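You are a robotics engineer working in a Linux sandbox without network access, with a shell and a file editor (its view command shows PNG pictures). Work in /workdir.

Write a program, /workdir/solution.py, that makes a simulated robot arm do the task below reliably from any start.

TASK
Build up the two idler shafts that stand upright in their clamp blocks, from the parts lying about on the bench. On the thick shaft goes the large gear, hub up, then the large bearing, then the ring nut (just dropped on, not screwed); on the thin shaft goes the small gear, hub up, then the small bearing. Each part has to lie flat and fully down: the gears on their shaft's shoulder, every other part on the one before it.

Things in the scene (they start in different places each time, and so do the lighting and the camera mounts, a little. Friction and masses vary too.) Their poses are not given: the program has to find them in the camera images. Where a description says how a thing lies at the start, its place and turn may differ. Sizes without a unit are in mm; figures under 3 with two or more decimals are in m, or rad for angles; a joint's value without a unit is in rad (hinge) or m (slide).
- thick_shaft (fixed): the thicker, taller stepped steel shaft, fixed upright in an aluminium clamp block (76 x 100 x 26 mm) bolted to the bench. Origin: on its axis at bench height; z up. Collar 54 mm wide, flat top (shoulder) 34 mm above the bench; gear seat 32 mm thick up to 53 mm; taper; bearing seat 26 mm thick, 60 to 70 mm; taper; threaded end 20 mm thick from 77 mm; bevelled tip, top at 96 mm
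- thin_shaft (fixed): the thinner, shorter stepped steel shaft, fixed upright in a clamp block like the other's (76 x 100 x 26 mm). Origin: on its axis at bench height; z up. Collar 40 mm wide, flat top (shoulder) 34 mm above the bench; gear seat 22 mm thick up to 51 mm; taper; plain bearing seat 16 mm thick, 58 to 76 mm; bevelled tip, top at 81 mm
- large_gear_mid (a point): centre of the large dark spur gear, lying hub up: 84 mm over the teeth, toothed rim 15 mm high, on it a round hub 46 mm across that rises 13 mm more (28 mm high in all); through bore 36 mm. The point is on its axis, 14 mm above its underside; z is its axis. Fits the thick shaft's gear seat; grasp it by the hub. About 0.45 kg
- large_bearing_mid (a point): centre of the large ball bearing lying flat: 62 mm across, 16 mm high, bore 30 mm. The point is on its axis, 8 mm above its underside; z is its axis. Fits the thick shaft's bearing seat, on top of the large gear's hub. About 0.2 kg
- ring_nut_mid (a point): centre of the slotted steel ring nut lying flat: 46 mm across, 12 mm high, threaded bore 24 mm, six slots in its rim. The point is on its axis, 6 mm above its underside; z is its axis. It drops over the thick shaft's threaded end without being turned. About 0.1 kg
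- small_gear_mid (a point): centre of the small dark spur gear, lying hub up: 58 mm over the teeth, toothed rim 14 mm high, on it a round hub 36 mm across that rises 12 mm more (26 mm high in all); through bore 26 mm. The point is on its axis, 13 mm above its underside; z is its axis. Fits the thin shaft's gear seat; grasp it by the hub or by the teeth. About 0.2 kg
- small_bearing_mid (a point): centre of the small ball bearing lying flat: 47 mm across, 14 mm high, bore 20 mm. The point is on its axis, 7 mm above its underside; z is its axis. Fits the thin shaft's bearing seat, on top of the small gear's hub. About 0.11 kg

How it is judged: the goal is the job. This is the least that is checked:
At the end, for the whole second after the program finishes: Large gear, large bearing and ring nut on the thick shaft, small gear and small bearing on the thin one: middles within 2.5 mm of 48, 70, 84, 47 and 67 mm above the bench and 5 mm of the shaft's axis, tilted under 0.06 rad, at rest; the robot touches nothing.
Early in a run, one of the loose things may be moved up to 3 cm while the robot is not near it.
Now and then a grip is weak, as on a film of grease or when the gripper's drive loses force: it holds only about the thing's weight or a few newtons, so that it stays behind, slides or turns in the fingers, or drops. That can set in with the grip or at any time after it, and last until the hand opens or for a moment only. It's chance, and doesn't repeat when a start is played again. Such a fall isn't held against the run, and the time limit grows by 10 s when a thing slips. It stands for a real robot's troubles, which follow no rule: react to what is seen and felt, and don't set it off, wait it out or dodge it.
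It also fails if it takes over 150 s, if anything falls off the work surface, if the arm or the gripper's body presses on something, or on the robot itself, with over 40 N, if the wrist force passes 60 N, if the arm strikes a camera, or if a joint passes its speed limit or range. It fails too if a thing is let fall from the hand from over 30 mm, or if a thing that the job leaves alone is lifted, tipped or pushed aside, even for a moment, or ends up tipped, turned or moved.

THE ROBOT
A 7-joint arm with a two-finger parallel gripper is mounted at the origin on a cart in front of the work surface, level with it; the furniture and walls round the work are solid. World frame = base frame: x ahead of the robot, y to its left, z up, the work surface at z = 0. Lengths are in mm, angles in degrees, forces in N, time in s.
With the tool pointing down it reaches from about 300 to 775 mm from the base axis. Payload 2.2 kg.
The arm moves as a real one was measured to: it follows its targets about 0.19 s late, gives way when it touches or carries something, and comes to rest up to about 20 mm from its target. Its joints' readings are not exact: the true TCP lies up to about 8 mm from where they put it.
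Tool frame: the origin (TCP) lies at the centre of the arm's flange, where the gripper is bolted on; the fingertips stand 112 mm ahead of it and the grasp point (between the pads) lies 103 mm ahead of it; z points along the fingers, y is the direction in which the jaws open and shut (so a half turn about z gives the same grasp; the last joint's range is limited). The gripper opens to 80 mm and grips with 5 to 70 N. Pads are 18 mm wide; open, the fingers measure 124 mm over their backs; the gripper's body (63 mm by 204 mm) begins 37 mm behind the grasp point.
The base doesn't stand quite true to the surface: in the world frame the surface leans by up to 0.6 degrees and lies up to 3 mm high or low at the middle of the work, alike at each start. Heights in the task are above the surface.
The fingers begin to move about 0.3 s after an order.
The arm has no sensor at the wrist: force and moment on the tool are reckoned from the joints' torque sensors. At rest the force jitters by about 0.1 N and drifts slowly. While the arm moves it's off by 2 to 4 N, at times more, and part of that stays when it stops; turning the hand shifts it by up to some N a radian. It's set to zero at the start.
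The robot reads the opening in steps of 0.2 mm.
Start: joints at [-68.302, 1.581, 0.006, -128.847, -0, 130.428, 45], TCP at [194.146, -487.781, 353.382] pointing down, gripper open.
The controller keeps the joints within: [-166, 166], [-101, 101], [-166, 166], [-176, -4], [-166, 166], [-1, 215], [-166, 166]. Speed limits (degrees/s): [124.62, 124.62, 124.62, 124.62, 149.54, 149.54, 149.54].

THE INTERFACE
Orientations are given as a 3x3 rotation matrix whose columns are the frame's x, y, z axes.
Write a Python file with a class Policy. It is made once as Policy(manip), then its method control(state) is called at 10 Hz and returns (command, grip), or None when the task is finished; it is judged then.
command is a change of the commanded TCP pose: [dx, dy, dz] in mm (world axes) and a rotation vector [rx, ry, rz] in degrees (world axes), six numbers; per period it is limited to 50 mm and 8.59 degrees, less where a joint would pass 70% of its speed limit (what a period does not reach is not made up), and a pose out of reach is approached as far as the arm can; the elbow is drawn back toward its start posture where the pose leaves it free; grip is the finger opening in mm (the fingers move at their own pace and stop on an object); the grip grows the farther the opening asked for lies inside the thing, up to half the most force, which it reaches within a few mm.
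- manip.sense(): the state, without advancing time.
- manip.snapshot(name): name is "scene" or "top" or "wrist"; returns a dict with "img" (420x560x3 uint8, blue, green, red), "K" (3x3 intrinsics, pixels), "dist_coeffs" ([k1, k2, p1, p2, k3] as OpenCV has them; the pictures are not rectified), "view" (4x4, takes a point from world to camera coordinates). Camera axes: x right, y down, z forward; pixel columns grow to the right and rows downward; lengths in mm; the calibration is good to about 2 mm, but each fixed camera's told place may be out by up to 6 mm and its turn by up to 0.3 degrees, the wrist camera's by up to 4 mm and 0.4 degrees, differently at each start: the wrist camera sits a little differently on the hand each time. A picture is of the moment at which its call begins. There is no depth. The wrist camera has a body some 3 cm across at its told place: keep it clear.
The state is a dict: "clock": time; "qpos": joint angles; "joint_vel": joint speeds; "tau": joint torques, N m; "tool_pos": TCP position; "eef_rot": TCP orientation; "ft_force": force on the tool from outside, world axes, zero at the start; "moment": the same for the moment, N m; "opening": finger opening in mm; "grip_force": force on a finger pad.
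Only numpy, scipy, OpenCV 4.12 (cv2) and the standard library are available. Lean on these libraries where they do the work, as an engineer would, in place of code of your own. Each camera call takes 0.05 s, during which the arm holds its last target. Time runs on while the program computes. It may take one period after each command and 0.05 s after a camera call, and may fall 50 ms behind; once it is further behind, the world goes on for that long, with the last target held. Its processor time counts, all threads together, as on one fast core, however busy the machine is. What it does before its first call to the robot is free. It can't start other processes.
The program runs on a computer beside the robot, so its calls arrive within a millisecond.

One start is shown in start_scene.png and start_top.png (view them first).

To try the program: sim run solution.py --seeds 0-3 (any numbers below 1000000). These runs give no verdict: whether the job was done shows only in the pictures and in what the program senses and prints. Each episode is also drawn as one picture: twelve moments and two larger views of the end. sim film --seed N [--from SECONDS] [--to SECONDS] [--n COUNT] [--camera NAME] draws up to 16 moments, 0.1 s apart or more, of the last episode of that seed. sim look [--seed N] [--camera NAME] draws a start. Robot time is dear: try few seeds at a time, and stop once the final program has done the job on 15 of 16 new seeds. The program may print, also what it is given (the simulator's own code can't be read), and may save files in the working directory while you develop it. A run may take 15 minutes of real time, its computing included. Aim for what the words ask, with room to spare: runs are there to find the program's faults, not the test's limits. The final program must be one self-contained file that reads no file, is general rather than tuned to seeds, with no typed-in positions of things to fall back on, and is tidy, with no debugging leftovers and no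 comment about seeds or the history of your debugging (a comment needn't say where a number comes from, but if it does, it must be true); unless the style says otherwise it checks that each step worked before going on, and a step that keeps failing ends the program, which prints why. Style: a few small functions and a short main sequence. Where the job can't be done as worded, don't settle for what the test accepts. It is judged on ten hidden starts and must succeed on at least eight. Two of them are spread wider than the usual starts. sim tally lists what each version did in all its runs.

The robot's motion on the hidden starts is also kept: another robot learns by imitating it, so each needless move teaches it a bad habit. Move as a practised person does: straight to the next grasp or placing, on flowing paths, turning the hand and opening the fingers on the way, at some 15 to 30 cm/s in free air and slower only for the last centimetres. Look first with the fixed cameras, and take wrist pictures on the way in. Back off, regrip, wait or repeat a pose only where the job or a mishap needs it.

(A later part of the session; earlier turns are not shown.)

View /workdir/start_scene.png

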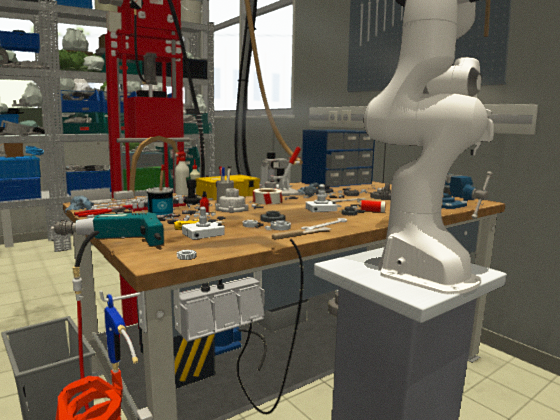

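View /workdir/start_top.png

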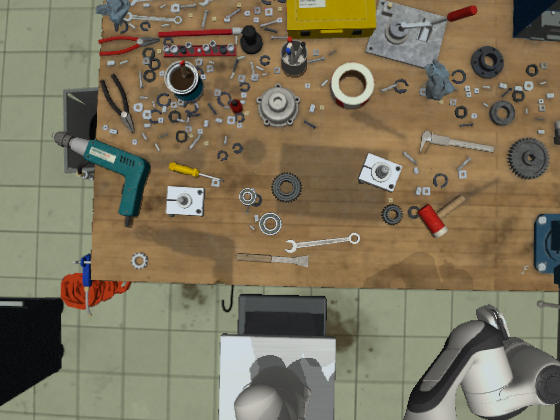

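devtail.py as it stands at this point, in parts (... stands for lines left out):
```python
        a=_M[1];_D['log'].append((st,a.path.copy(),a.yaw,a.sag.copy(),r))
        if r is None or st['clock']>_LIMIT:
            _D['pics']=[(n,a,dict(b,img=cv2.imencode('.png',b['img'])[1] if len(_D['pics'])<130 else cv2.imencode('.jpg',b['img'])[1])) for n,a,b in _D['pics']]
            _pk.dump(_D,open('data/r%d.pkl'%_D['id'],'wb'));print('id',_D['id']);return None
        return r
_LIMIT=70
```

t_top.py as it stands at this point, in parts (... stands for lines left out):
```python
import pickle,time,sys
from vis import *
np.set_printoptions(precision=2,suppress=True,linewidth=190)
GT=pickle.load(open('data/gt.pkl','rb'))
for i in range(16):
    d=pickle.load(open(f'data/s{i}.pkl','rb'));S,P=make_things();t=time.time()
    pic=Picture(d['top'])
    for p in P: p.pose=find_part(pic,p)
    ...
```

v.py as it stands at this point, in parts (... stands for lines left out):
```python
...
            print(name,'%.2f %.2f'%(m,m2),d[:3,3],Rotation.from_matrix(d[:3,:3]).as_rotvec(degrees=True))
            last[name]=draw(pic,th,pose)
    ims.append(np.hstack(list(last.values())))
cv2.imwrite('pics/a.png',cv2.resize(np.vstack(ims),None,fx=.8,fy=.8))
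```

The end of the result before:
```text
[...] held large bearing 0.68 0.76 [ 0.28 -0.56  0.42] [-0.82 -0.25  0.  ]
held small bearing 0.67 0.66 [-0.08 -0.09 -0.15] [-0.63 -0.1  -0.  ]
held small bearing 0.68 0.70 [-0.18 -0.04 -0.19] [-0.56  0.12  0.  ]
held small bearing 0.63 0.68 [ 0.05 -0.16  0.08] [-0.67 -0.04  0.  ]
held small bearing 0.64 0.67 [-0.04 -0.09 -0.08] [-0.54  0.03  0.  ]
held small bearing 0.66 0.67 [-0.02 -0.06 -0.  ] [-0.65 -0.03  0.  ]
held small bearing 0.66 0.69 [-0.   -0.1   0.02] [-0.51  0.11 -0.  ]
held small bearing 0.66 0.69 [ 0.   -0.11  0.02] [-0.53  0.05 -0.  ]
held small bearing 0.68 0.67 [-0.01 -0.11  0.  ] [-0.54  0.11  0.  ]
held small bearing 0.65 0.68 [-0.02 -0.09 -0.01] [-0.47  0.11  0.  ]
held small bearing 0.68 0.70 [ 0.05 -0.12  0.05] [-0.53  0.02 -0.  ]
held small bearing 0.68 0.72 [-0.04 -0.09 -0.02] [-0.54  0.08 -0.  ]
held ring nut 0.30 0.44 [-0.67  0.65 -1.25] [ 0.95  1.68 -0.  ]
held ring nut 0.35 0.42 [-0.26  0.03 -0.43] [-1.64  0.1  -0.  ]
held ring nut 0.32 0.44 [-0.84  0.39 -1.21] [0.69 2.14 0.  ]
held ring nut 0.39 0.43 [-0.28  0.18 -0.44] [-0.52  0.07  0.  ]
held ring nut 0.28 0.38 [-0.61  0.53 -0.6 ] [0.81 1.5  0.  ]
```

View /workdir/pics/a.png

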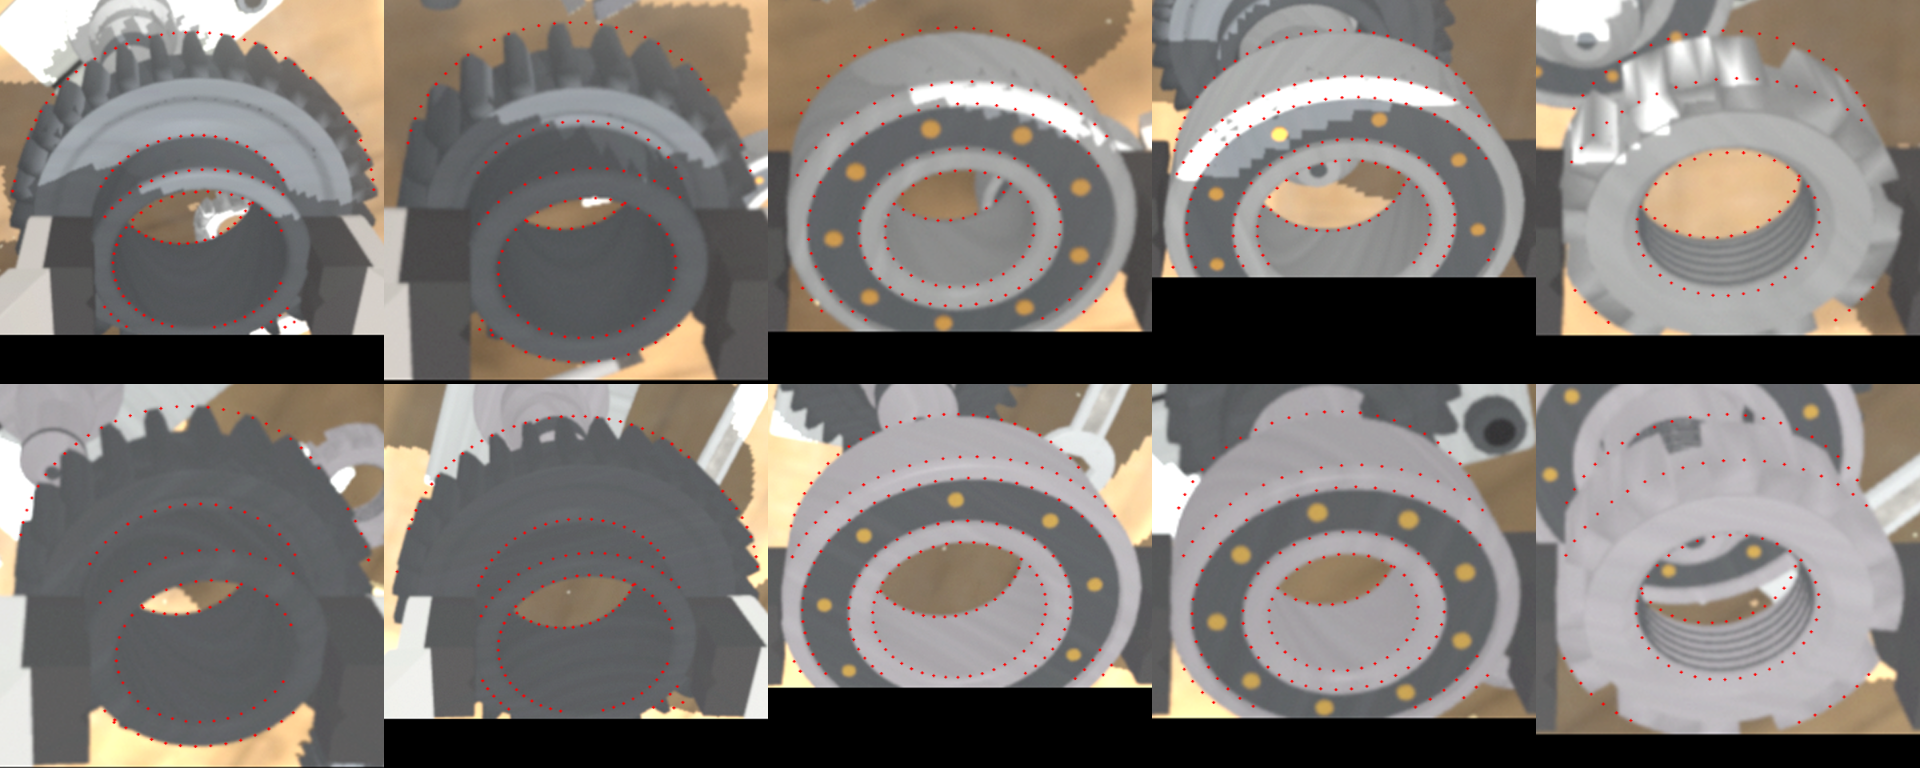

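```bash
cd /workdir; cat > solution.py <<'E'
"""Builds up two idler shafts from the gears, bearings and ring nut that lie on the bench.

The top camera finds everything roughly. On the way in, the wrist camera fits edge models to the
part, to the part in the fingers and to the shaft. Each part is then lowered by feel and checked.
Lengths are in mm and angles in rad; the bench top is z = 0.
"""
from dataclasses import dataclass, field
from itertools import combinations, permutations

import cv2
import numpy as np
from scipy.ndimage import gaussian_filter1d
from scipy.spatial.transform import Rotation

cv2.setNumThreads(1)


class Failure(Exception):
    """The job can't go on."""


class Mishap(Exception):
    """This try at a part has gone wrong."""


# ---------------------------------------------------------------- the things

BLOCK = np.array([38.0, 50.0, 24.2])   # half width, half length, height to the chamfer


@dataclass(eq=False)
class Shaft:
    name: str
    steps: list                 # radius, bottom and top of each of its cylinders
    circles: list               # radius and height of the edges that a camera sees
    top: float
    pose: np.ndarray = None     # of its foot
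    seen: bool = False          # by the wrist camera
    load: list = field(default_factory=list)
    kind = "shaft"
    bore = 0.0


@dataclass(eq=False)
class Part:
    name: str
    kind: str
    steps: list
    circles: list
    bore: float                 # radius
    shaft: Shaft
    seat: float                 # height of its underside on the shaft
    tips: float                 # height above its underside of the fingertips that hold it
    weight: float               # N
    pose: np.ndarray = None     # of its underside; None while it is lost
    home: np.ndarray = None     # where it last lay on the bench

    def __post_init__(self):
        self.radius = self.steps[0][0]
        self.width = 2 * self.steps[-1][0]    # where it is gripped
        self.jaw_gap = min(self.width + 18, 80)


def make_things():
    thick = Shaft("thick shaft", [(27, 26, 34), (16, 34, 53), (13, 60, 70), (10, 77, 91)],
                  [(27, 26), (27, 32.5), (16, 34), (16, 52.5), (13, 60), (13, 70), (10, 77), (10, 91), (1.8, 96)], 96)
    thin = Shaft("thin shaft", [(20, 26, 34), (11, 34, 51), (8, 58, 76)],
                 [(20, 26), (20, 32.5), (11, 34), (11, 51), (8, 58), (8, 76), (1.8, 81)], 81)
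    return [thick, thin], [
        Part("large gear", "gear", [(42, 0, 15), (23, 15, 28)],
             [(41.3, 2.8), (41.3, 13.7), (23, 15.7), (22.8, 27.8), (18, 1.4), (18, 27.5)], 18, thick, 34, 19, 4.4),
        Part("large bearing", "bearing", [(31, 0, 16)],
             [(30.7, 1.2), (30.7, 15.6), (15.1, 0.9), (15, 15.6), (19.1, 16), (27.15, 16)], 15, thick, 62, 4, 2.0),
        Part("ring nut", "nut", [(23, 0, 12)],
             [(22.8, 1.5), (22.8, 10), (12.1, 1.9), (11.75, 11.1)], 12, thick, 78, 3, 1.0),
        Part("small gear", "gear", [(29, 0, 14), (18, 14, 26)],
             [(28.5, 2.8), (28.5, 12.4), (18, 14.5), (17.9, 26), (13.1, 1.2), (13.1, 25.6)], 13, thin, 34, 17.5, 2.0),
        Part("small bearing", "bearing", [(23.5, 0, 14)],
             [(23.2, 1.4), (23.3, 13.6), (10.1, 1.1), (10, 13.6), (13.5, 14), (20.3, 14)], 10, thin, 60, 3, 1.1),
    ]


# ---------------------------------------------------------------- geometry and pictures

def frame(position, rotvec=(0, 0, 0)):
    pose = np.eye(4)
    pose[:3, :3] = cv2.Rodrigues(np.array(rotvec, float))[0]
    pose[:3, 3] = position
    return pose


def apply(pose, points):
    return np.asarray(points) @ pose[:3, :3].T + pose[:3, 3]


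def rotvec(matrix):
    return Rotation.from_matrix(matrix).as_rotvec()


def pointing_down(yaw):
    c, s = np.cos(yaw), np.sin(yaw)
    return np.array([[c, s, 0], [s, -c, 0], [0, 0, -1]])


def azimuth(point):
    return np.arctan2(point[1], point[0])


def sideways(vector):
    return np.hypot(vector[0], vector[1])


def capped(vector, size):
    return vector * min(1, size / max(np.linalg.norm(vector), 1e-9))


def circle(radius, height, count):
    angle = np.linspace(0, 2 * np.pi, count, endpoint=False)
    return np.c_[radius * np.cos(angle), radius * np.sin(angle), np.full(count, height)]


def disc(size):
    return cv2.getStructuringElement(cv2.MORPH_ELLIPSE, (int(size) | 1,) * 2)


def sample(image, pixels):
    flat = pixels.reshape(len(pixels), -1, 2).astype(np.float32)
    values = cv2.remap(image, flat, None, cv2.INTER_LINEAR, borderMode=cv2.BORDER_REPLICATE)
    return values.reshape(pixels.shape[:-1] + image.shape[2:])


def greyness(tones):
    """1 on metal and 0 on wood, in light or in shadow."""
    return np.clip((0.36 - tones[..., 1] / (tones[..., 0] + 5)) / 0.3, 0, 1)


class Picture:
    """A snapshot as brightness and warmth (red less blue), with a mask of what is in the way."""

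    def __init__(self, shot, view):
        self.K, self.k1, self.view = shot["K"], shot["dist_coeffs"][0], view
        self.eye = np.linalg.inv(view)[:3, 3]
        self.tones = cv2.transform(shot["img"].astype(np.float32), np.array([[1 / 3] * 3, [-1, 0, 1]]))
        self.free = np.full(shot["img"].shape[:2], 255, np.uint8)

    def project(self, points):
        x, y, z = np.moveaxis(apply(self.view, points), -1, 0)
        z = np.maximum(z, 1)
        scale = (1 + self.k1 * np.minimum((x * x + y * y) / (z * z), 2)) / z
        return np.stack([self.K[0, 0] * scale * x + self.K[0, 2], self.K[1, 1] * scale * y + self.K[1, 2]], -1)

    def pixel_size(self, pose):
        return apply(self.view, pose[:3, 3])[2] / self.K[0, 0]

    def hide(self, points):
        cv2.fillConvexPoly(self.free, cv2.convexHull(self.project(points).astype(np.int32)), 0)

    def shows(self, points):
        pixels = self.project(points)
        inside = ((pixels > 5) & (pixels < np.array(self.free.shape[::-1]) - 6)).all(-1)
        return inside & (sample(self.free, pixels) == 255)


# ---------------------------------------------------------------- fitting edge models

MATCH = {"gear": 0.18, "bearing": 0.45, "nut": 0.3, "shaft": 0.4}   # least share of edge points that must fit


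def line(start, end, count):
    """Edge points as rows of point, tangent, and whether the edge is a gear's toothed rim."""
    points = np.linspace(start, end, count + 2)
    return np.c_[points[1:-1], np.tile(points[1] - points[0], (count, 1)), np.zeros(count)]


def covered(points, eye, things):
    """Which points are hidden from the eye by `things`, pairs of a thing and its height on the axis."""
    hidden = np.zeros(len(points), bool)
    for thing, lift in things:
        for radius, bottom, top in thing.steps:
            rise = np.linspace(np.maximum(bottom + lift, points[:, 2] + 3), top + lift, 5) - points[:, 2]
            ray = points[:, :2] + (eye - points)[:, :2] * (rise / (eye[2] - points[:, 2]))[..., None]
            off = np.linalg.norm(ray, axis=-1)
            hidden |= ((off < radius - 0.7) & (off > thing.bore)).any(0) & (points[:, 2] + 2.5 < top + lift)
    return hidden


def outline(thing, eye, others):
    """The thing's edges that show from `eye`, all in the thing's own frame."""
    rows = []
    for radius, height in thing.circles:
        points = circle(radius, height, int(12 + 2 * radius))
        toothed = thing.kind == "gear" and radius > thing.radius - 2
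        if toothed and height > 5:
            points = points[points[:, :2] @ eye[:2] < radius ** 2]
        rows.append(np.c_[points, np.cross([0, 0, 1], points), np.full(len(points), toothed)])
    if thing.kind == "shaft":
        corners = BLOCK * [[1, 1, 1], [-1, 1, 1], [-1, -1, 1], [1, -1, 1]]
        for a, b in zip(corners, np.roll(corners, 1, 0)):
            middle = (a + b)[:2] / 2
            silhouette = [1, 1, (eye[:2] - middle) @ middle < 0]
            rows.append(line(a * silhouette, b * silhouette, 30))
    rows = np.vstack(rows)
    return rows[~covered(rows[:, :3], eye, [(thing, 0), *others])]


def edge_geometry(picture, pose, edges):
    """Pixels and unit normals of the edge points, and their motion per mm or rad of the pose."""
    points = edges[:, :3]
    pixels = picture.project(apply(pose, points))
    slope = np.stack([picture.project(apply(pose, points + e)) - pixels for e in np.eye(3)], -1)
    along = np.einsum("nij,nj->ni", slope, edges[:, 3:6])
    normals = along[:, ::-1] * [1, -1] / np.linalg.norm(along, axis=1, keepdims=True)
    return pixels, normals, np.concatenate([slope, np.cross(points[:, None], slope)], -1)


def search(picture, pose, edges, reach, step, depth=0):
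    """The shift of the pose with most contrast across the edges. Shadows on wood don't count."""
    side, up = np.arange(-reach, reach + 0.01, step), np.arange(-depth, depth + 0.01, step)
    shifts = np.stack(np.meshgrid(side, side, up), -1).reshape(-1, 3)
    pixels, normals, slope = edge_geometry(picture, pose, edges)
    blur = max(1.0, 0.6 * step / picture.pixel_size(pose))
    tones = cv2.GaussianBlur(picture.tones, (0, 0), blur)
    grey = greyness(tones)
    both = cv2.merge([np.log(tones[..., 0] + 10), grey])
    dx, dy = (cv2.Sobel(both, -1, *order, scale=blur / 8) for order in ((1, 0), (0, 1)))
    dx[..., 0] *= grey
    dy[..., 0] *= grey
    g = sample(cv2.merge([dx, dy]), pixels[:, None] + shifts @ slope[:, :, :3].transpose(0, 2, 1))
    nx, ny = normals.T[:, :, None].astype(np.float32)
    across = abs(g[..., 0] * nx + g[..., 2] * ny) + abs(g[..., 1] * nx + g[..., 3] * ny)
    along = abs(g[..., 0] * ny - g[..., 2] * nx) + abs(g[..., 1] * ny - g[..., 3] * nx)
    return pose @ frame(shifts[((across - along) / (across + along + 0.06)).mean(0).argmax()])


def nearest_edges(profile, offsets, reach):
    """Place and contrast of the best edge in each row of tones, sampled at half pixels."""
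    contrast, offsets = np.linalg.norm(profile[:, 4:] - profile[:, :-4], axis=-1), offsets[2:-2]
    peak = 1 + (contrast * np.exp(-(offsets / reach) ** 2))[:, 1:-1].argmax(1)
    before, top, after = (contrast[np.arange(len(peak)), peak + k] for k in (-1, 0, 1))
    return offsets[peak] + np.clip((after - before) / np.maximum(8 * top - 4 * before - 4 * after, 1e-3), -1, 1), top


def refine(picture, pose, edges, spread):
    """Pull the edges on to the picture's; `spread` says how freely each of the six axes may move.

    Gives the pose and the share of edge points that fit.
    """
    toothed, toothless = edges[:, 6, None, None] > 0, picture.tones
    if toothed.any():
        toothless = cv2.morphologyEx(picture.tones, cv2.MORPH_OPEN, disc(9 / picture.pixel_size(pose)))
    moved, spread = np.zeros(6), np.array(spread, float)
    for reach in (6, 4, 3):
        pixels, normals, slope = edge_geometry(picture, pose @ frame(*np.split(moved * spread, 2)), edges)
        offsets = np.arange(-reach - 1, reach + 1.1, 0.5)
        places = pixels[:, None] + offsets[:, None] * normals[:, None]
        profile = np.where(toothed, sample(toothless, places), sample(picture.tones, places))
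        miss, contrast = nearest_edges(profile, offsets, reach)
        rows, step = np.einsum("ni,nij->nj", normals, slope) * spread, np.zeros(6)
        for scale in np.geomspace(reach / 2, 0.6, 4):
            weight = 0.2 * contrast ** 2 / (contrast ** 2 + 36) / (1 + ((miss - rows @ step) / scale) ** 2) ** 2
            step = np.linalg.solve((rows.T * weight) @ rows + np.eye(6), (rows.T * weight) @ miss - moved)
        moved += step
    return pose @ frame(*np.split(moved * spread, 2)), np.mean((abs(miss - rows @ step) < 1) & (contrast > 4))


def locate(picture, thing, pose, reach, spread, others=()):
    """Fit a thing within `reach` of `pose`. Gives its pose and the match, 0 if it is out of sight."""
    for coarse in (True, False)[not reach:]:
        edges = outline(thing, apply(np.linalg.inv(pose), picture.eye), others)
        shown = picture.shows(apply(pose, edges[:, :3]))
        if shown.mean() < (0.65 if reach > 20 else 0.25):
            return pose, 0.0
        if coarse:
            pose = search(picture, pose, edges[shown][::2], reach, max(reach / 20, 1.0))
    return refine(picture, pose, edges[shown], spread)


# ---------------------------------------------------------------- the bench from above

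CELL = 2.0
PLAN = np.dstack(np.meshgrid(np.arange(220, 880, CELL), np.arange(-740, 740, CELL), indexing="ij"))
IN_REACH = (np.linalg.norm(PLAN, axis=-1) < 790) & (PLAN[..., 0] > 290)
SHADE = {"gear": 0.68, "bearing": 1.6, "cage": 0.85, "nut": 1.55}   # brightness against the wood's
RIM = {"gear": -2.5, "bearing": 1, "nut": 0.5}                       # seeming radius less true radius
YAW_RANGE = np.radians([-75, 115])                                   # of the hand, from the arm's azimuth


def plan_points(height):
    return np.dstack([PLAN, np.full(IN_REACH.shape, height)])


def near(place, radius):
    return np.hypot(PLAN[..., 0] - place[0], PLAN[..., 1] - place[1]) < radius


def patch(radius):
    side = CELL * np.arange(-int(radius / CELL), int(radius / CELL) + 1)
    return np.meshgrid(side, side, indexing="ij")


def slab(x0, x1, y0, y1):
    return np.stack(np.meshgrid(np.linspace(x0, x1, 9), np.linspace(y0, y1, 15)), -1).reshape(-1, 2)


def likeness(image, pattern, floor):
    """Normalised correlation, in which contrast well under `floor` counts for little."""
    pattern = cv2.GaussianBlur(pattern.astype(np.float32), (0, 0), 0.8)
    pattern = (pattern - pattern.mean()) / pattern.std() / pattern.size
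    variance = cv2.blur(image ** 2, pattern.shape) - cv2.blur(image, pattern.shape) ** 2
    return cv2.filter2D(image, -1, pattern) / np.sqrt(variance + floor ** 2)


def peaks(score, allowed, count, apart):
    score, cells = np.where(allowed, score, -1), []
    for _ in range(count):
        cells.append(np.unravel_index(score.argmax(), score.shape))
        cv2.circle(score, tuple(map(int, cells[-1][::-1])), int(apart / CELL), -1, -1)
    return [cell for cell in cells if allowed[cell]]


class Bench:
    """What the top camera tells: where things roughly are, and where there is room for the hand."""

    def __init__(self, picture, shafts):
        self.shafts, self.busy = shafts, np.zeros(IN_REACH.shape, bool)
        self.update(picture)
        self.find_shafts()

    def update(self, picture):
        self.picture, points = picture, plan_points(12)
        self.plan, self.shown = sample(picture.tones, picture.project(points)), picture.shows(points)
        light = (40 * np.log(self.plan[..., 0] + 10)).astype(np.uint8)
        not_wood = (greyness(self.plan) > 0.4) | (self.plan[..., 1] > self.plan[..., 0])
        self.busy = np.where(self.shown, not_wood | (cv2.absdiff(light, cv2.medianBlur(light, 25)) > 8), self.busy)

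    def rings(self, centre, radii):
        """The tones on level circles round a point, a row for each radius."""
        return sample(self.picture.tones, self.picture.project(centre + radii[:, None, None] * circle(1, 0, 40)))

    def find_shafts(self):
        plan = sample(self.picture.tones, self.picture.project(plan_points(BLOCK[2])))
        bright = greyness(plan) * np.minimum(plan[..., 0], 1.3 * np.median(plan[IN_REACH, 0]))
        (x, y), turns = patch(70), np.radians(np.arange(0, 180, 10))
        scores = np.array([likeness(bright, (abs(x * np.cos(a) + y * np.sin(a)) < BLOCK[0])
                                    & (abs(y * np.cos(a) - x * np.sin(a)) < BLOCK[1]), 20) for a in turns])
        cells = peaks(scores.max(0), IN_REACH & (np.linalg.norm(PLAN, axis=-1) < 770), 2, 100)
        if min(scores[:, i, j].max() for i, j in cells) < 0.6:
            raise Failure("the two clamp blocks don't show in the top picture")
        blocks = [frame([*PLAN[i, j], 0], [0, 0, turns[scores[:, i, j].argmax()]]) for i, j in cells]
        lights = [np.median(self.rings(apply(block, [0, 0, 34]), np.arange(10, 36, 2))[..., 0], axis=1) for block in blocks]
        darker_first = np.argsort([light.mean() / light[-2] for light in lights])   # the thick shaft covers more
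        for shaft, n in zip(self.shafts, darker_first):
            shaft.pose = locate(self.picture, shaft, blocks[n], 0, [4, 4, 0, 0, 0, 0.1])[0]

    def misfit(self, part, place):
        """How far greyness and shade, from a place outward, are from those of the part lying there."""
        radii = np.arange(part.bore - 5, part.radius + 8)
        metal = (radii > part.bore - 1) & (radii < part.radius + RIM[part.kind])
        shade = np.where(metal, SHADE[part.kind], 1)
        if part.kind == "bearing":
            shade[(radii > part.circles[-2][0]) & (radii < part.circles[-1][0])] = SHADE["cage"]
        wanted = gaussian_filter1d(np.c_[metal, np.log(shade)], 1.5, axis=0)
        tones = self.rings([*place, part.steps[0][2]], radii)
        light = np.median(tones[..., 0], axis=1) + 1
        return np.sqrt(np.mean((np.c_[greyness(tones).mean(1), np.log(light / light[-1])] - wanted) ** 2))

    def find(self, part, allowed=IN_REACH):
        """Note where the part lies, if it shows within the allowed area."""
        r = np.hypot(*patch(part.radius + 6))
        score = likeness(greyness(self.plan), (r > part.bore) & (r < part.radius + RIM[part.kind]), 0.15)
        places = [PLAN[cell] for cell in peaks(score, allowed & self.shown & (score > 0.45), 6, 30)]
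        misfits = [self.misfit(part, place) for place in places]
        if places and min(misfits) < 0.23:
            part.pose = frame([*places[np.argmin(misfits)], 0])

    def clear_yaw(self, place, part, wanted):
        """The turn of the hand nearest to `wanted` that keeps fingers, body and camera clear at `place`."""
        busy = self.busy & ~near(place, part.radius + 6) & ~near(part.pose[:2, 3], part.radius + 6)
        _, labels, stats, _ = cv2.connectedComponentsWithStats(busy.astype(np.uint8))
        solid = busy & (CELL * stats[:, 2:4].max(1) > 42)[labels]
        tall = cv2.morphologyEx(busy.astype(np.uint8), cv2.MORPH_OPEN, disc(36 / CELL)) > 0
        for shaft in self.shafts:
            tall &= ~near(shaft.pose[:2, 3], 70)
        gap = part.jaw_gap / 2
        fingers = np.vstack([slab(-11, 11, gap, gap + 20), slab(-11, 11, -gap, -gap - 20)])
        body = np.vstack([slab(-32, 32, -102, 102), slab(32, 95, -40, 0)])
        if sideways(place - part.shaft.pose[:3, 3]) < 10:
            tests = [(tall & (np.linalg.norm(PLAN, axis=-1) > 780), body, 2)]
        else:
            for shaft in self.shafts:
                tall |= near(shaft.pose[:2, 3], 32 if shaft.load else 18)
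            tests = [(solid, fingers, 4), (tall, body, 4), (busy, fingers, 0.2)]
        yaws = azimuth(place) + np.linspace(*YAW_RANGE, 39)
        spots = place[:2] + np.array([pointing_down(yaw)[:2, :2] for yaw in yaws])[:, None]  @ np.zeros(2)
        worth = -10 * abs(yaws - wanted)
        for mask, shape, weight in tests:
            spots = place[:2] + np.array([shape @ pointing_down(yaw)[:2, :2].T for yaw in yaws])
            room = CELL * cv2.distanceTransform((~mask).astype(np.uint8), cv2.DIST_L2, 3).clip(0, 100)
            room = sample(room, ((spots - PLAN[0, 0]) / CELL)[..., ::-1])
            worth += weight * (np.minimum(room.min(1), 14) - 30 * (room < 1).mean(1))
        return yaws[worth.argmax()]


# ---------------------------------------------------------------- the arm

TIPS = 112.0      # from the flange to the fingertips
CRUISE = 135.0    # fingertip height at which a carried part clears the shafts
LINKS = [frame([a, 0, 0], [np.radians(twist), 0, 0]) @ frame([0, 0, d]) for a, d, twist in
         [(0, 333, 0), (0, 0, -90), (0, 316, 90), (82.5, 0, 90), (-82.5, 384, -90), (0, 0, 90), (88, 107, 90)]]
# This arm's calibration, fitted to wrist pictures taken all over the bench.
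BASE = frame([0, 0, 5.5], [0.0045, 0.0018, 0])
JOINT_OFFSETS = np.radians([0, 0.4, 0.24, -0.39, 1.13, 0.64, 0.79])
# How it gives way, rounded from a fit to its motion.
FRICTION = np.array([0.8, 0.8, 0.5, 0.7, 0.45, 0.5, 0.5])   # N m
JOINT_STIFFNESS = np.array([41, 18, 60, 20, 21, 21, 10])     # N m/rad
TOOL_STIFFNESS = np.repeat([420, 14], 3)                     # N/m, N m/rad


def closing_velocity(offset, limit, braking):
    stoppable = np.sqrt(2 * braking * np.linalg.norm(offset) + (0.1 * braking) ** 2) - 0.1 * braking + 15
    return capped(offset / 0.16, min(limit, stoppable))


class Arm:
    """Leads the fingertips along a smooth path, making up for the joints' friction and sag."""

    def __init__(self, manip):
        self.manip = manip
        self.sense()
        self.sent, self.sent_at = self.tool.copy(), self.clock
        self.path, self.velocity = self.tips, np.zeros(3)
        self.yaw, self.yaw_rate = azimuth(self.tool[:2, 0]), 0.0
        self.sag, self.push = np.zeros(6), np.zeros(7)
        self.grip, self.load = 80.0, 0.0
        self.held = None   # pose in the tool frame of the part in the fingers
        self.camera = self.calibrate_camera()

    def sense(self):
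        self.state = state = self.manip.sense()
        self.clock, self.opening, self.force = state["clock"], state["opening"], state["ft_force"]
        joints = [BASE]
        for link, angle in zip(LINKS, np.radians(state["qpos"]) + JOINT_OFFSETS):
            joints.append(joints[-1] @ link @ frame([0, 0, 0], [0, 0, angle]))
        self.joints = np.array(joints[1:])
        self.tool = joints[-1] @ frame([0, 0, 0], [0, 0, -np.pi / 4])
        self.tips = apply(self.tool, [0, 0, TIPS])

    def jacobian(self, point):
        axes = self.joints[:, :3, 2]
        return np.vstack([np.cross(axes, point - self.joints[:, :3, 3]).T, axes.T])

    def advance(self, goal, yaw, speed, climb, dt, inverse):
        """Move the path on toward the goal, within limits of speed and acceleration."""
        offset = goal - self.path
        wanted = np.r_[closing_velocity(offset[:2], speed, 450), closing_velocity(offset[2:], climb, 500)]
        self.velocity = self.velocity + capped(capped(wanted, 290) - self.velocity, 900 * dt)
        self.velocity /= max(1, abs(inverse[:6, :3] @ self.velocity).max() / np.radians(50))
        yaw = np.clip(yaw, *azimuth(self.path) + YAW_RANGE + [-0.15, 0.5])
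        self.yaw_rate += np.clip(np.clip((yaw - self.yaw) / 0.25, -0.9, 0.9) - self.yaw_rate, -4 * dt, 4 * dt)
        self.path, self.yaw = self.path + self.velocity * dt, self.yaw + self.yaw_rate * dt

    def step(self, goal, yaw=None, speed=280.0, climb=250.0):
        """One control period on the way to `goal`."""
        self.sense()
        dt, self.sent_at = np.clip(self.clock - self.sent_at, 0.1, 0.15), self.clock
        jacobian, speeds = self.jacobian(self.tips), np.radians(self.state["joint_vel"])
        inverse = np.linalg.pinv(jacobian)
        error = np.r_[self.path - self.tips, rotvec(pointing_down(self.yaw) @ self.tool[:3, :3].T)]
        error -= 0.097 * jacobian @ speeds
        before = np.r_[self.velocity, 0, 0, self.yaw_rate]
        self.advance(goal, self.yaw if yaw is None else yaw, speed, climb, dt, inverse)
        twist = np.r_[self.velocity, 0, 0, self.yaw_rate]

        # Aim past the path by as much as the joints give under their friction and the load.
        swivel = speeds - inverse @ jacobian @ speeds
        heading = np.tanh((inverse @ (error + 0.07 * twist) + 0.32 * swivel) / 0.0018)
        self.push += 0.46 * (FRICTION * heading - self.push)
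        flange = self.jacobian(self.tool[:3, 3]) / np.repeat([1000, 1], 3)[:, None]
        stiffness = np.diag(JOINT_STIFFNESS) + flange.T * TOOL_STIFFNESS @ flange
        give = jacobian @ np.linalg.solve(stiffness, self.push + self.load * flange[2])
        limit = np.repeat([1, 0.003], 3) * (2.5 if np.linalg.norm(self.velocity) < 80 else 1)
        self.sag += 0.13 * np.clip(error, -limit, limit)
        extra = give + self.sag + 0.5 * error + 0.028 * twist + 0.0113 * (twist - before) / dt

        rotation = frame([0, 0, 0], extra[3:])[:3, :3] @ pointing_down(self.yaw)
        shift = capped(self.path + extra[:3] - TIPS * rotation[:, 2] - self.sent[:3, 3], 49)
        turn = capped(rotvec(rotation @ self.sent[:3, :3].T), 0.148)
        self.sent[:3, 3] += shift
        self.sent[:3, :3] = frame([0, 0, 0], turn)[:3, :3] @ self.sent[:3, :3]
        yield np.r_[shift, np.degrees(turn)], self.grip
        self.sense()

    def fly(self, goal, yaw, floor=0.0):
        """One period of a flight: up to cruising height, across, and down a funnel, not under `floor`."""
        away = sideways(goal - self.path) + 60 * max(abs(yaw - self.yaw) - 0.1, 0)
        height = max(min(CRUISE, goal[2] + np.interp(away, [2, 6, 14, 100], [0, 30, 55, 160])), goal[2], floor)
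        freedom = 1.0 if away < 35 else np.clip((self.path[2] - 85) / 40, 0, 1)
        climb = 250 if height > self.path[2] else min(250, 35 + 3.5 * max(self.path[2] - goal[2], 0))
        yield from self.step(np.r_[goal[:2], height], yaw if freedom else None, 280 * freedom, climb)

    def halt(self):
        self.path, self.velocity = self.tips.copy(), np.zeros(3)

    def within(self, seconds, trouble):
        """Lets a loop run for so long, and then gives up."""
        end = self.clock + seconds
        while self.clock < end:
            yield
        raise Mishap(trouble)

    def holding(self):
        return self.held is not None and self.opening > self.grip + 5

    def goal_for(self, point):
        """Where the fingertips must be for the held part's underside to be at `point`."""
        return point - pointing_down(self.yaw) @ (self.held[:3, 3] - [0, 0, TIPS])

    def calibrate_camera(self):
        """The wrist camera's view of the tool frame, set right by the edges of the finger pads."""
        shot, told = self.manip.snapshot("wrist"), frame(self.state["tool_pos"])
        told[:3, :3] = self.state["eef_rot"]
        picture, pads = Picture(shot, shot["view"] @ told), frame([0, 0, 108.3])
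        inner, outer = self.opening / 2, self.opening / 2 + 8.5
        edges = np.vstack([line((8, side * a, 0), (8, side * b, z), 15) for side in (1, -1)
                           for a, b, z in ((inner + 1, outer + 2, 0), (outer, outer, -14))])
        pose = search(picture, pads, edges, 5.25, 0.75, 5.25)
        pose, match = refine(picture, pose, edges, [2, 2, 2, 0.003, 0.003, 0.003])
        return picture.view @ pose @ np.linalg.inv(pads) if match > 0.5 else picture.view

    def wrist_picture(self):
        self.sense()
        picture = Picture(self.manip.snapshot("wrist"), self.camera @ np.linalg.inv(self.tool))
        finger = np.array([(x, self.opening / 2 + y, z) for x in (-11, 11)
                           for y, z in ((-1, 111), (16, 111), (24, 92), (45, 66), (-1, 66))])
        for side in (1, -1):
            picture.hide(apply(self.tool, finger * [1, side, 1]))
        return picture

    def top_picture(self):
        self.sense()
        shot = self.manip.snapshot("top")
        picture = Picture(shot, shot["view"])
        spine = self.joints[[0, 2, 3, 4, 6], :3, 3]
        for a, b in zip(spine, spine[1:]):
            picture.hide(np.vstack([a + circle(90, 0, 12), b + circle(90, 0, 12)]))
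        picture.hide(apply(self.tool, [(x, y, z) for x in (-45, 105) for y in (-115, 115) for z in (0, TIPS)]))
        return picture


# ---------------------------------------------------------------- looking on the way

def look_at_part(arm, part, reach):
    pose, match = locate(arm.wrist_picture(), part, part.pose, reach, [4, 4, 0.7, 0, 0, 0])
    if match > MATCH[part.kind]:
        part.pose = pose
    return match > MATCH[part.kind]


def look_at_shaft(picture, shaft):
    stack = [(part, part.seat) for part in shaft.load]
    pose, match = locate(picture, shaft, shaft.pose, 4 if shaft.seen else 18, [3, 3, 0.7, 0, 0, 0.02], stack)
    if match > MATCH["shaft"]:
        shaft.pose, shaft.seen = pose, True


def look_in_hand(arm, picture, part):
    """Follow the part in the fingers and mask it in the picture. False if it isn't held straight."""
    expected = arm.tool @ arm.held
    pose, match = locate(picture, part, expected, 3, [2, 2, 1, 0.03, 0.03, 0])
    for radius, bottom, top in part.steps:
        picture.hide(apply(pose, np.vstack([circle(radius + 1.5, bottom - 1, 24), circle(radius + 1.5, top, 24)])))
    if match > MATCH[part.kind]:
        arm.held = np.linalg.inv(arm.tool) @ pose
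    return match > MATCH[part.kind] and sideways(arm.held[:3, 2]) < 0.1


def look_on_shaft(arm, part):
    """Whether the part is fully down on its shaft. If it hangs higher up, its pose says where."""
    shaft, picture, best = part.shaft, arm.wrist_picture(), MATCH[part.kind]
    part.pose = None
    for height in np.arange(part.seat, shaft.top, 6):
        pose, match = locate(picture, part, shaft.pose @ frame([0, 0, height]), 3, [2, 2, 2, 0, 0, 0], [(shaft, -height)])
        offset = apply(np.linalg.inv(shaft.pose), pose[:3, 3])
        if match > best and sideways(offset) < part.bore - 6:
            part.pose, best = pose, match
            if abs(offset[2] - part.seat) < 3 and sideways(offset) < 3.2:
                shaft.load.append(part)
                look_at_shaft(picture, shaft)
                return True
    return False


# ---------------------------------------------------------------- the steps

def reach_for(arm, bench, part):
    """Bring the open fingers down round the part."""
    planned = part.pose[:3, 3]
    yaw = bench.clear_yaw(planned, part, arm.yaw)
    arm.grip, seen, blind, looked, rest = part.jaw_gap, False, 0, 0.0, arm.force
    for _ in arm.within(10, "the hand didn't get to it"):
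        goal = part.pose[:3, 3] + [0, 0, part.tips]
        away, above = sideways(goal - arm.tips), arm.tips[2] - goal[2]
        if seen and away < 4 and above < 4:
            return
        if above > 40:
            rest = arm.force
        elif arm.force[2] - rest[2] > 12:
            raise Mishap("the fingers met something on the way down")
        if away < 110 and above > 25 and arm.clock > looked + 0.2:
            looked, found = arm.clock, look_at_part(arm, part, 6 if seen else 48)
            if found and not seen and sideways(part.pose[:3, 3] - planned) > 18:
                bench.busy &= ~near(planned, part.radius + 6)
                yaw = bench.clear_yaw(part.pose[:3, 3], part, yaw)
            seen, blind = seen or found, blind + (away < 20)
            if not seen and blind > 2:
                part.pose = None
                raise Mishap("it isn't where it was")
        ready = seen and arm.opening > part.jaw_gap - 6
        yield from arm.fly(goal, yaw, 0 if ready else min(CRUISE, max(arm.path[2], goal[2] + 50)))


def grasp(arm, part):
    goal = part.pose[:3, 3] + [0, 0, part.tips]
    arm.grip = part.width - 12
    for _ in arm.within(1.2, "the grip is weak"):
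        yield from arm.step(goal, climb=40)
        if arm.state["grip_force"] > 20:
            break
    if abs(arm.opening - part.width) > 4:
        raise Mishap("the fingers closed on something of another width")
    arm.held, arm.load = frame([0, 0, 0]), part.weight
    arm.held[:3, :3] = pointing_down(0)
    arm.held[:3, 3] = apply(np.linalg.inv(arm.tool), part.pose[:3, 3]) * [1, 0, 1]
    if part.pose[2, 3] < 10:
        part.home = part.pose


def check_hold(arm, part):
    if not arm.holding():
        if arm.tips[2] > part.pose[2, 3] + part.tips + 45:
            part.pose = None
        raise Mishap("it slipped from the fingers")


def carry(arm, bench, part):
    """Bring the part in line just over its shaft's tip."""
    shaft, yaw, looked, doubts, blind = part.shaft, None, arm.clock + 0.2, 0, 0
    play = min(part.bore - shaft.steps[-1][0], 4)
    for _ in arm.within(10, "it didn't come in line with the shaft"):
        check_hold(arm, part)
        tip = apply(shaft.pose, [0, 0, shaft.top])
        away = sideways(tip - apply(arm.tool, arm.held[:3, 3]))
        if shaft.seen and away < play and 0 < arm.path[2] - arm.goal_for(tip)[2] < 16:
            return
        if arm.clock > looked + (0.2 if 8 < away < 120 or doubts else 0.5):
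            looked, picture = arm.clock, arm.wrist_picture()
            doubts = 0 if look_in_hand(arm, picture, part) else doubts + 1
            if doubts > 1:
                check_hold(arm, part)
                yield from put_back(arm, part)
                raise Mishap("it turned in the fingers")
            if away < 120:
                look_at_shaft(picture, shaft)
                blind += away < 25
        if yaw is None:
            yaw = bench.clear_yaw(shaft.pose[:3, 3], part, arm.yaw)
        goal = arm.goal_for(tip + [0, 0, 5])
        if not shaft.seen and blind > 1:
            goal -= 60 * arm.tool[:3, 0]   # draw back until the shaft shows past the part
        yield from arm.fly(goal, yaw, 0 if shaft.seen else CRUISE)


def lower(arm, part, base, seat):
    """Lower the part along the axis of `base`, yielding sideways. Gives how far above `seat` it stops."""
    rest, give, stalled = arm.force, np.zeros(3), 0
    left = np.inf
    for _ in arm.within(6, "it didn't go down"):
        check_hold(arm, part)
        before, left = left, apply(np.linalg.inv(base) @ arm.tool, arm.held[:3, 3])[2] - seat
        force = arm.force - rest
        stalled = stalled + 1 if before - left < 0.5 and force[2] > (3 if left < 4 else 8) else 0
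        if left < 0.7 or stalled > (left > 4) * 2 or force[2] > 25:
            return left
        give[:2] += 0.3 * (force[:2] - capped(force[:2], 3))
        to_go = arm.path[2] - arm.goal_for(apply(base, [0, 0, seat]))[2]
        yield from arm.step(arm.goal_for(apply(base, [0, 0, seat - 4]) + give), climb=np.clip(25 + 3 * to_go, 25, 70))


def thread_on(arm, part):
    shaft = part.shaft
    left = yield from lower(arm, part, shaft.pose, part.seat)
    if left > min(12, shaft.top - part.seat - 8):
        raise Mishap("it caught on the shaft")


def open_hand(arm, part):
    arm.grip, arm.held, arm.load = part.jaw_gap, None, 0.0
    arm.halt()
    place = arm.path
    for _ in arm.within(2, "the fingers didn't open"):
        yield from arm.step(place)
        if arm.opening > part.width + 4:
            return


def rise(arm, height):
    """Straight up until the fingertips pass `height`."""
    goal = np.r_[arm.path[:2], max(height + 15, CRUISE)]
    for _ in arm.within(4, "the hand didn't rise"):
        if arm.tips[2] > height:
            return
        yield from arm.step(goal)


def put_back(arm, part):
    """Set a badly held part down where it lay, to be gripped afresh."""
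    for _ in arm.within(8, "it couldn't be put back"):
        check_hold(arm, part)
        goal = arm.goal_for(part.home[:3, 3] + [0, 0, 20])
        if sideways(goal - arm.tips) < 4 and arm.tips[2] < goal[2] + 15:
            break
        yield from arm.fly(goal, part.yaw)
    yield from lower(arm, part, part.home, 0)
    part.pose = part.home
    yield from open_hand(arm, part)


def find_again(arm, bench, part):
    """Draw the arm aside until the top camera shows the lost part."""
    for turn in sorted([-0.8, 0.8], key=lambda turn: abs(azimuth(arm.path) + turn)):
        side = np.clip(azimuth(arm.path) + turn, -1.2, 1.2)
        goal, end = np.array([400 * np.cos(side), 400 * np.sin(side), CRUISE + 15]), arm.clock + 4
        while arm.clock < end:
            last = part.pose
            for _ in range(3):
                yield from arm.fly(goal, arm.yaw)
            bench.update(arm.top_picture())
            part.pose = None
            bench.find(part)
            if last is not None and part.pose is not None and sideways((part.pose - last)[:3, 3]) < 3:
                return
    raise Failure(f"the {part.name} is nowhere to be seen lying flat on the bench")


def recover(arm, bench, part):
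    """Make ready for another try. True if the part has found its seat by itself."""
    if arm.holding():
        arm.halt()
        yield from rise(arm, CRUISE - 15)
        return False
    arm.grip, arm.held, arm.load = part.jaw_gap, None, 0.0
    if sideways(arm.tips - part.shaft.pose[:3, 3]) < 40:
        yield from open_hand(arm, part)
        yield from rise(arm, CRUISE - 15)
        if look_on_shaft(arm, part):
            return True
    elif part.pose is not None and arm.tips[2] < part.pose[2, 3] + part.tips + 5:
        yield from open_hand(arm, part)
    return False


def mount(arm, bench, part):
    """Get one part on to its shaft, trying again after a mishap."""
    for attempt in range(5):
        try:
            if attempt and (yield from recover(arm, bench, part)):
                return
            if arm.held is None:
                if part.pose is None:
                    yield from find_again(arm, bench, part)
                yield from reach_for(arm, bench, part)
                part.yaw = arm.yaw
                yield from grasp(arm, part)
            yield from carry(arm, bench, part)
            yield from thread_on(arm, part)
            bench.busy &= ~near(part.home[:2, 3], part.radius + 18)
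            yield from open_hand(arm, part)
            yield from rise(arm, arm.tips[2] + 22)
            if look_on_shaft(arm, part):
                return
            raise Mishap("it doesn't show fully down on the shaft")
        except Mishap as mishap:
            print(f"{arm.clock:.1f} s, {part.name}: {mishap}")
    raise Failure(f"the {part.name} wouldn't go on in five tries")


def best_order(parts, start):
    """The shortest way round that keeps each shaft's parts in their order."""
    def length(order):
        stops = [thing.pose[:3, 3] for part in order for thing in (part, part.shaft) if thing.pose is not None]
        return np.linalg.norm(np.diff([start, *stops], axis=0), axis=1).sum()

    def stacks_up(order):
        return all(a.shaft is not b.shaft or a.seat < b.seat for a, b in combinations(order, 2))

    return min(filter(stacks_up, permutations(parts)), key=length)


def build(manip):
    arm = Arm(manip)
    shafts, parts = make_things()
    bench = Bench(arm.top_picture(), shafts)
    for part in parts:
        bench.find(part)
    for part in best_order(parts, arm.tips):
        yield from mount(arm, bench, part)
    yield from rise(arm, CRUISE - 5)


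class Policy:
    def __init__(self, manip):
        self.job = build(manip)

    def control(self, state):
        try:
            return next(self.job, None)
        except (Failure, Mishap) as reason:
            print("Stopped:", reason)
            return None
E
python3 - <<'E'
s=open('solution.py').read()
s=s.replace("        spots = place[:2] + np.array([pointing_down(yaw)[:2, :2] for yaw in yaws])[:, None]  @ np.zeros(2)\n","")
s=s.replace("    home: np.ndarray = None     # where it last lay on the bench\n","    home: np.ndarray = None     # where it was last taken from the bench,\n    yaw: float = 0.0            # and how the hand was turned then\n")
s=s.replace("                part.yaw = arm.yaw\n","").replace("        part.home = part.pose\n","        part.home, part.yaw = part.pose, arm.yaw\n")
# refresh the bench map while the fingers open
s=s.replace('''            yield from open_hand(arm, part)
            yield from rise(arm, arm.tips[2] + 22)''','''            yield from open_hand(arm, part, bench)
            yield from rise(arm, arm.tips[2] + 22)''')
s=s.replace("def open_hand(arm, part):","def open_hand(arm, part, bench=None):\n    \"\"\"Let go. The wait for the fingers is used to look over the bench, if one is given.\"\"\"")
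s=s.replace('''    place = arm.path
    for _ in arm.within(2,''','''    place = arm.path
    if bench:
        yield from arm.step(place)
        bench.update(arm.top_picture())
    for _ in arm.within(2,''')
open('solution.py','w').write(s)
E
cat > devtail.py <<'E'

import pickle as _pk, time as _tm, sys as _sys
_D=dict(obs=[],log=[],pics=[],notes=[]);_M=[None]
def note(*a):
    np.set_printoptions(precision=1,suppress=True,linewidth=200)
    _D['notes'].append('%.2f '%_M[0].sense()['clock']+' '.join('%.2f'%x if isinstance(x,float) else str(x) for x in a))
class _Rec:
    def __init__(s,m): s.m=m
    def sense(s): return s.m.sense()
    def snapshot(s,n):
        st=s.m.sense();r=s.m.snapshot(n);_D['pics'].append((n,st,r))
        if n=='top' and 'id' not in _D: _D['id']=int(abs(r['view'][0,3]*1000)+abs(r['view'][1,3]*1000))
        return r
_loc=locate
def locate(picture,thing,pose,reach,spread,others=()):
    p,m=_loc(picture,thing,pose,reach,spread,others);who=_sys._getframe(1).f_code.co_name;a=_M[-1]
    _D['obs'].append(dict(i=len(_D['pics'])-1,who=who,name=thing.name,prior=pose,pose=p,m=m,view=picture.view,free=cv2.resize(picture.free,None,fx=.25,fy=.25,interpolation=0),others=[(t.name,h) for t,h in others],reach=reach,spread=spread))
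    rel=np.linalg.inv(a.tool)@p if who=='look_in_hand' else np.linalg.inv(thing.shaft.pose)@p@frame([0,0,-thing.seat]) if who=='look_on_shaft' else p
    note(who,thing.name,rel[:3,3],'tilt %.1f'%np.degrees(sideways(rel[:3,2])) if who=='look_in_hand' else '',float(m));return p,m
def _wrap(name):
    f=globals()[name]
    def g(*a,**k):
        note('>',name);r=yield from f(*a,**k)
        if name=='lower': note('lowered',float(r),(np.linalg.inv(a[2])@a[0].tool@a[0].held)[:2,3])
        if name=='grasp': note('grasped',a[0].opening,a[0].held[:3,3],'tipz %.1f'%a[0].tips[2],'yaw %.0f'%np.degrees(a[0].yaw))
        return r
    globals()[name]=g
for _n in 'reach_for grasp carry lower put_back find_again recover'.split(): _wrap(_n)
_P=Policy;_A=Arm.__init__
def _ai(s,m): _M.append(s);_A(s,m);_D['camera']=s.camera
Arm.__init__=_ai
class Policy(_P):
    def __init__(s,m): _M[0]=m;_P.__init__(s,_Rec(m))
    def control(s,st):
        try: r=_P.control(s,st)
        except Exception:
            import traceback;print(traceback.format_exc());r=None
        a=_M[1];_D['log'].append((st,a.path.copy(),a.yaw,a.sag.copy(),r))
        if r is None or st['clock']>120:
            _D['pics']=[(n,a,dict(b,img=cv2.imencode('.png',b['img'])[1] if len(_D['pics'])<130 else cv2.imencode('.jpg',b['img'])[1])) for n,a,b in _D['pics']] if len(_D['pics'])>85 else _D['pics']
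            _pk.dump(_D,open('data/r%d.pkl'%_D['id'],'wb'));print('id',_D['id'],'t %.1f'%st['clock']);return None
        return r
E
cat > t_top.py <<'E'
import pickle,time,sys
from solution import *
np.set_printoptions(precision=2,suppress=True,linewidth=190)
GT=pickle.load(open('data/gt.pkl','rb'));ims=[]
for i in range(16):
    d=pickle.load(open(f'data/s{i}.pkl','rb'));S,P=make_things();t=time.time()
    class M:
        def sense(s): return d['st']
        def snapshot(s,n): return d[n]
    arm=Arm(M());T=frame(d['st']['tool_pos']);T[:3,:3]=d['st']['eef_rot'];sh=np.linalg.inv(d['wrist']['view']@T)@arm.camera
    b=Bench(arm.top_picture(),S);ms=[];mf=b.misfit;out=[]
    b.misfit=lambda p,x:(ms.append(mf(p,x)),ms[-1])[1]
    for p in P: ms.clear();b.find(p);out.append('%.2f/%.2f'%tuple(sorted(ms+[9,9])[:2]))
    t1=time.time();y=[b.clear_yaw(p.pose[:3,3],p,azimuth(p.pose[:3,3])-.5) for p in P];t2=time.time();y+=[b.clear_yaw(s.pose[:3,3],P[3*k],azimuth(s.pose[:3,3])-.5) for k,s in enumerate(S)]
    print(i,'%.2f %.3f'%(t1-t,(t2-t1)/5),apply(sh,[0,0,108.3])-[0,0,108.3],out,[round(float(np.linalg.norm(x.pose[:2,3]-g[:2,3]))) for x,g in zip(S+P,GT[i])])
    im=sample(d['top']['img'],b.picture.project(plan_points(12)));im[b.busy]=im[b.busy]//2+np.uint8([0,100,0])
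    for p,yy in zip(P+[P[0],P[3]],y):
        c=(p if len(ims)<99 and yy in y[:5] and p in P and y.index(yy)<5 else p.shaft).pose[:2,3];g=p.jaw_gap/2
        for x0,x1,y0,y1 in((-11,11,g,g+20),(-11,11,-g,-g-20),(-32,32,-102,102),(62,92,-35,-5)):
            q=c+np.array([(x0,y0),(x1,y0),(x1,y1),(x0,y1)])@pointing_down(yy)[:2,:2].T;cv2.polylines(im,[((q-PLAN[0,0])/2)[:,::-1].astype(np.int32)],True,(0,0,255))
    ims.append(im[::-1,::-1][:300,90:690])
cv2.imwrite('pics/a.png',np.vstack([np.hstack(ims[3*i:3*i+3]) for i in range(5)]))
E
python3 t_top.py
```

View /workdir/pics/a.png

```text
0 0.52 0.035 [-1.41  1.13 -0.88] ['0.21/0.35', '0.08/0.33', '0.13/0.27', '0.10/0.31', '0.14/0.26'] [1, 0, 4, 0, 0, 2, 3]
1 0.50 0.036 [-0.82 -2.95 -0.28] ['0.17/0.32', '0.08/0.34', '0.12/0.23', '0.13/0.34', '0.10/0.26'] [1, 1, 4, 2, 0, 2, 3]
2 0.49 0.036 [-2.51  0.04  0.8 ] ['0.16/0.35', '0.19/0.34', '0.15/0.27', '0.20/0.29', '0.12/0.28'] [1, 0, 6, 2, 0, 3, 0]
3 0.44 0.026 [ 0.94 -0.1  -1.18] ['0.13/0.32', '0.11/0.35', '0.14/0.29', '0.09/0.29', '0.10/0.27'] [1, 0, 4, 0, 0, 0, 2]
4 0.42 0.026 [ 1.2  -0.22  3.36] ['0.17/0.32', '0.11/0.27', '0.14/0.30', '0.11/0.29', '0.14/0.25'] [1, 0, 4, 2, 0, 0, 0]
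5 0.40 0.027 [2.98 0.55 2.26] ['0.17/0.31', '0.12/0.32', '0.14/0.26', '0.15/0.33', '0.11/0.30'] [0, 0, 3, 3, 0, 2, 3]
6 0.40 0.023 [ 0.73  0.9  -2.33] ['0.13/0.33', '0.09/0.33', '0.15/0.25', '0.09/0.32', '0.08/0.27'] [0, 0, 0, 2, 0, 3, 2]
7 0.37 0.026 [ 0.79 -1.47 -0.61] ['0.17/0.32', '0.08/0.34', '0.16/0.26', '0.15/0.31', '0.10/0.29'] [0, 0, 2, 2, 0, 3, 0]
8 0.36 0.022 [-0.42 -1.95 -0.44] ['0.17/0.34', '0.07/0.31', '0.13/0.28', '0.23/0.31', '0.10/0.30'] [1, 0, 2, 0, 0, 2, 2]
9 0.35 0.028 [ 0.46  1.21 -0.73] ['0.13/0.34', '0.09/0.33', '0.17/0.28', '0.17/0.32', '0.12/0.29'] [0, 0, 4, 2, 0, 2, 2]
10 0.38 0.026 [-1.92 -2.7   2.16] ['0.14/0.32', '0.10/0.33', '0.12/0.25', '0.17/0.31', '0.12/0.24'] [0, 0, 4, 0, 0, 4, 1]
11 0.38 0.024 [-2.63  0.52  1.39] ['0.16/0.35', '0.16/0.34', '0.15/0.29', '0.20/0.30', '0.17/0.24'] [0, 0, 4, 2, 0, 3, 2]
12 0.35 0.022 [ 1.94 -0.54 -1.78] ['0.14/0.32', '0.09/0.32', '0.12/0.24', '0.11/0.36', '0.11/0.27'] [1, 0, 2, 0, 0, 4, 0]
13 0.36 0.022 [ 0.41  1.49 -1.46] ['0.15/0.33', '0.13/0.34', '0.12/0.27', '0.10/0.37', '0.13/0.27'] [0, 1, 3, 2, 0, 3, 0]
Traceback (most recent call last):
  File "/workdir/t_top.py", line 14, in <module>
    t1=time.time();y=[b.clear_yaw(p.pose[:3,3],p,azimuth(p.pose[:3,3])-.5) for p in P];t2=time.time();y+=[b.clear_yaw(s.pose[:3,3],P[3*k],azimuth(s.pose[:3,3])-.5) for k,s in enumerate(S)]
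                                  ~~~~~~^^^^^^
TypeError: 'NoneType' object is not subscriptable
```

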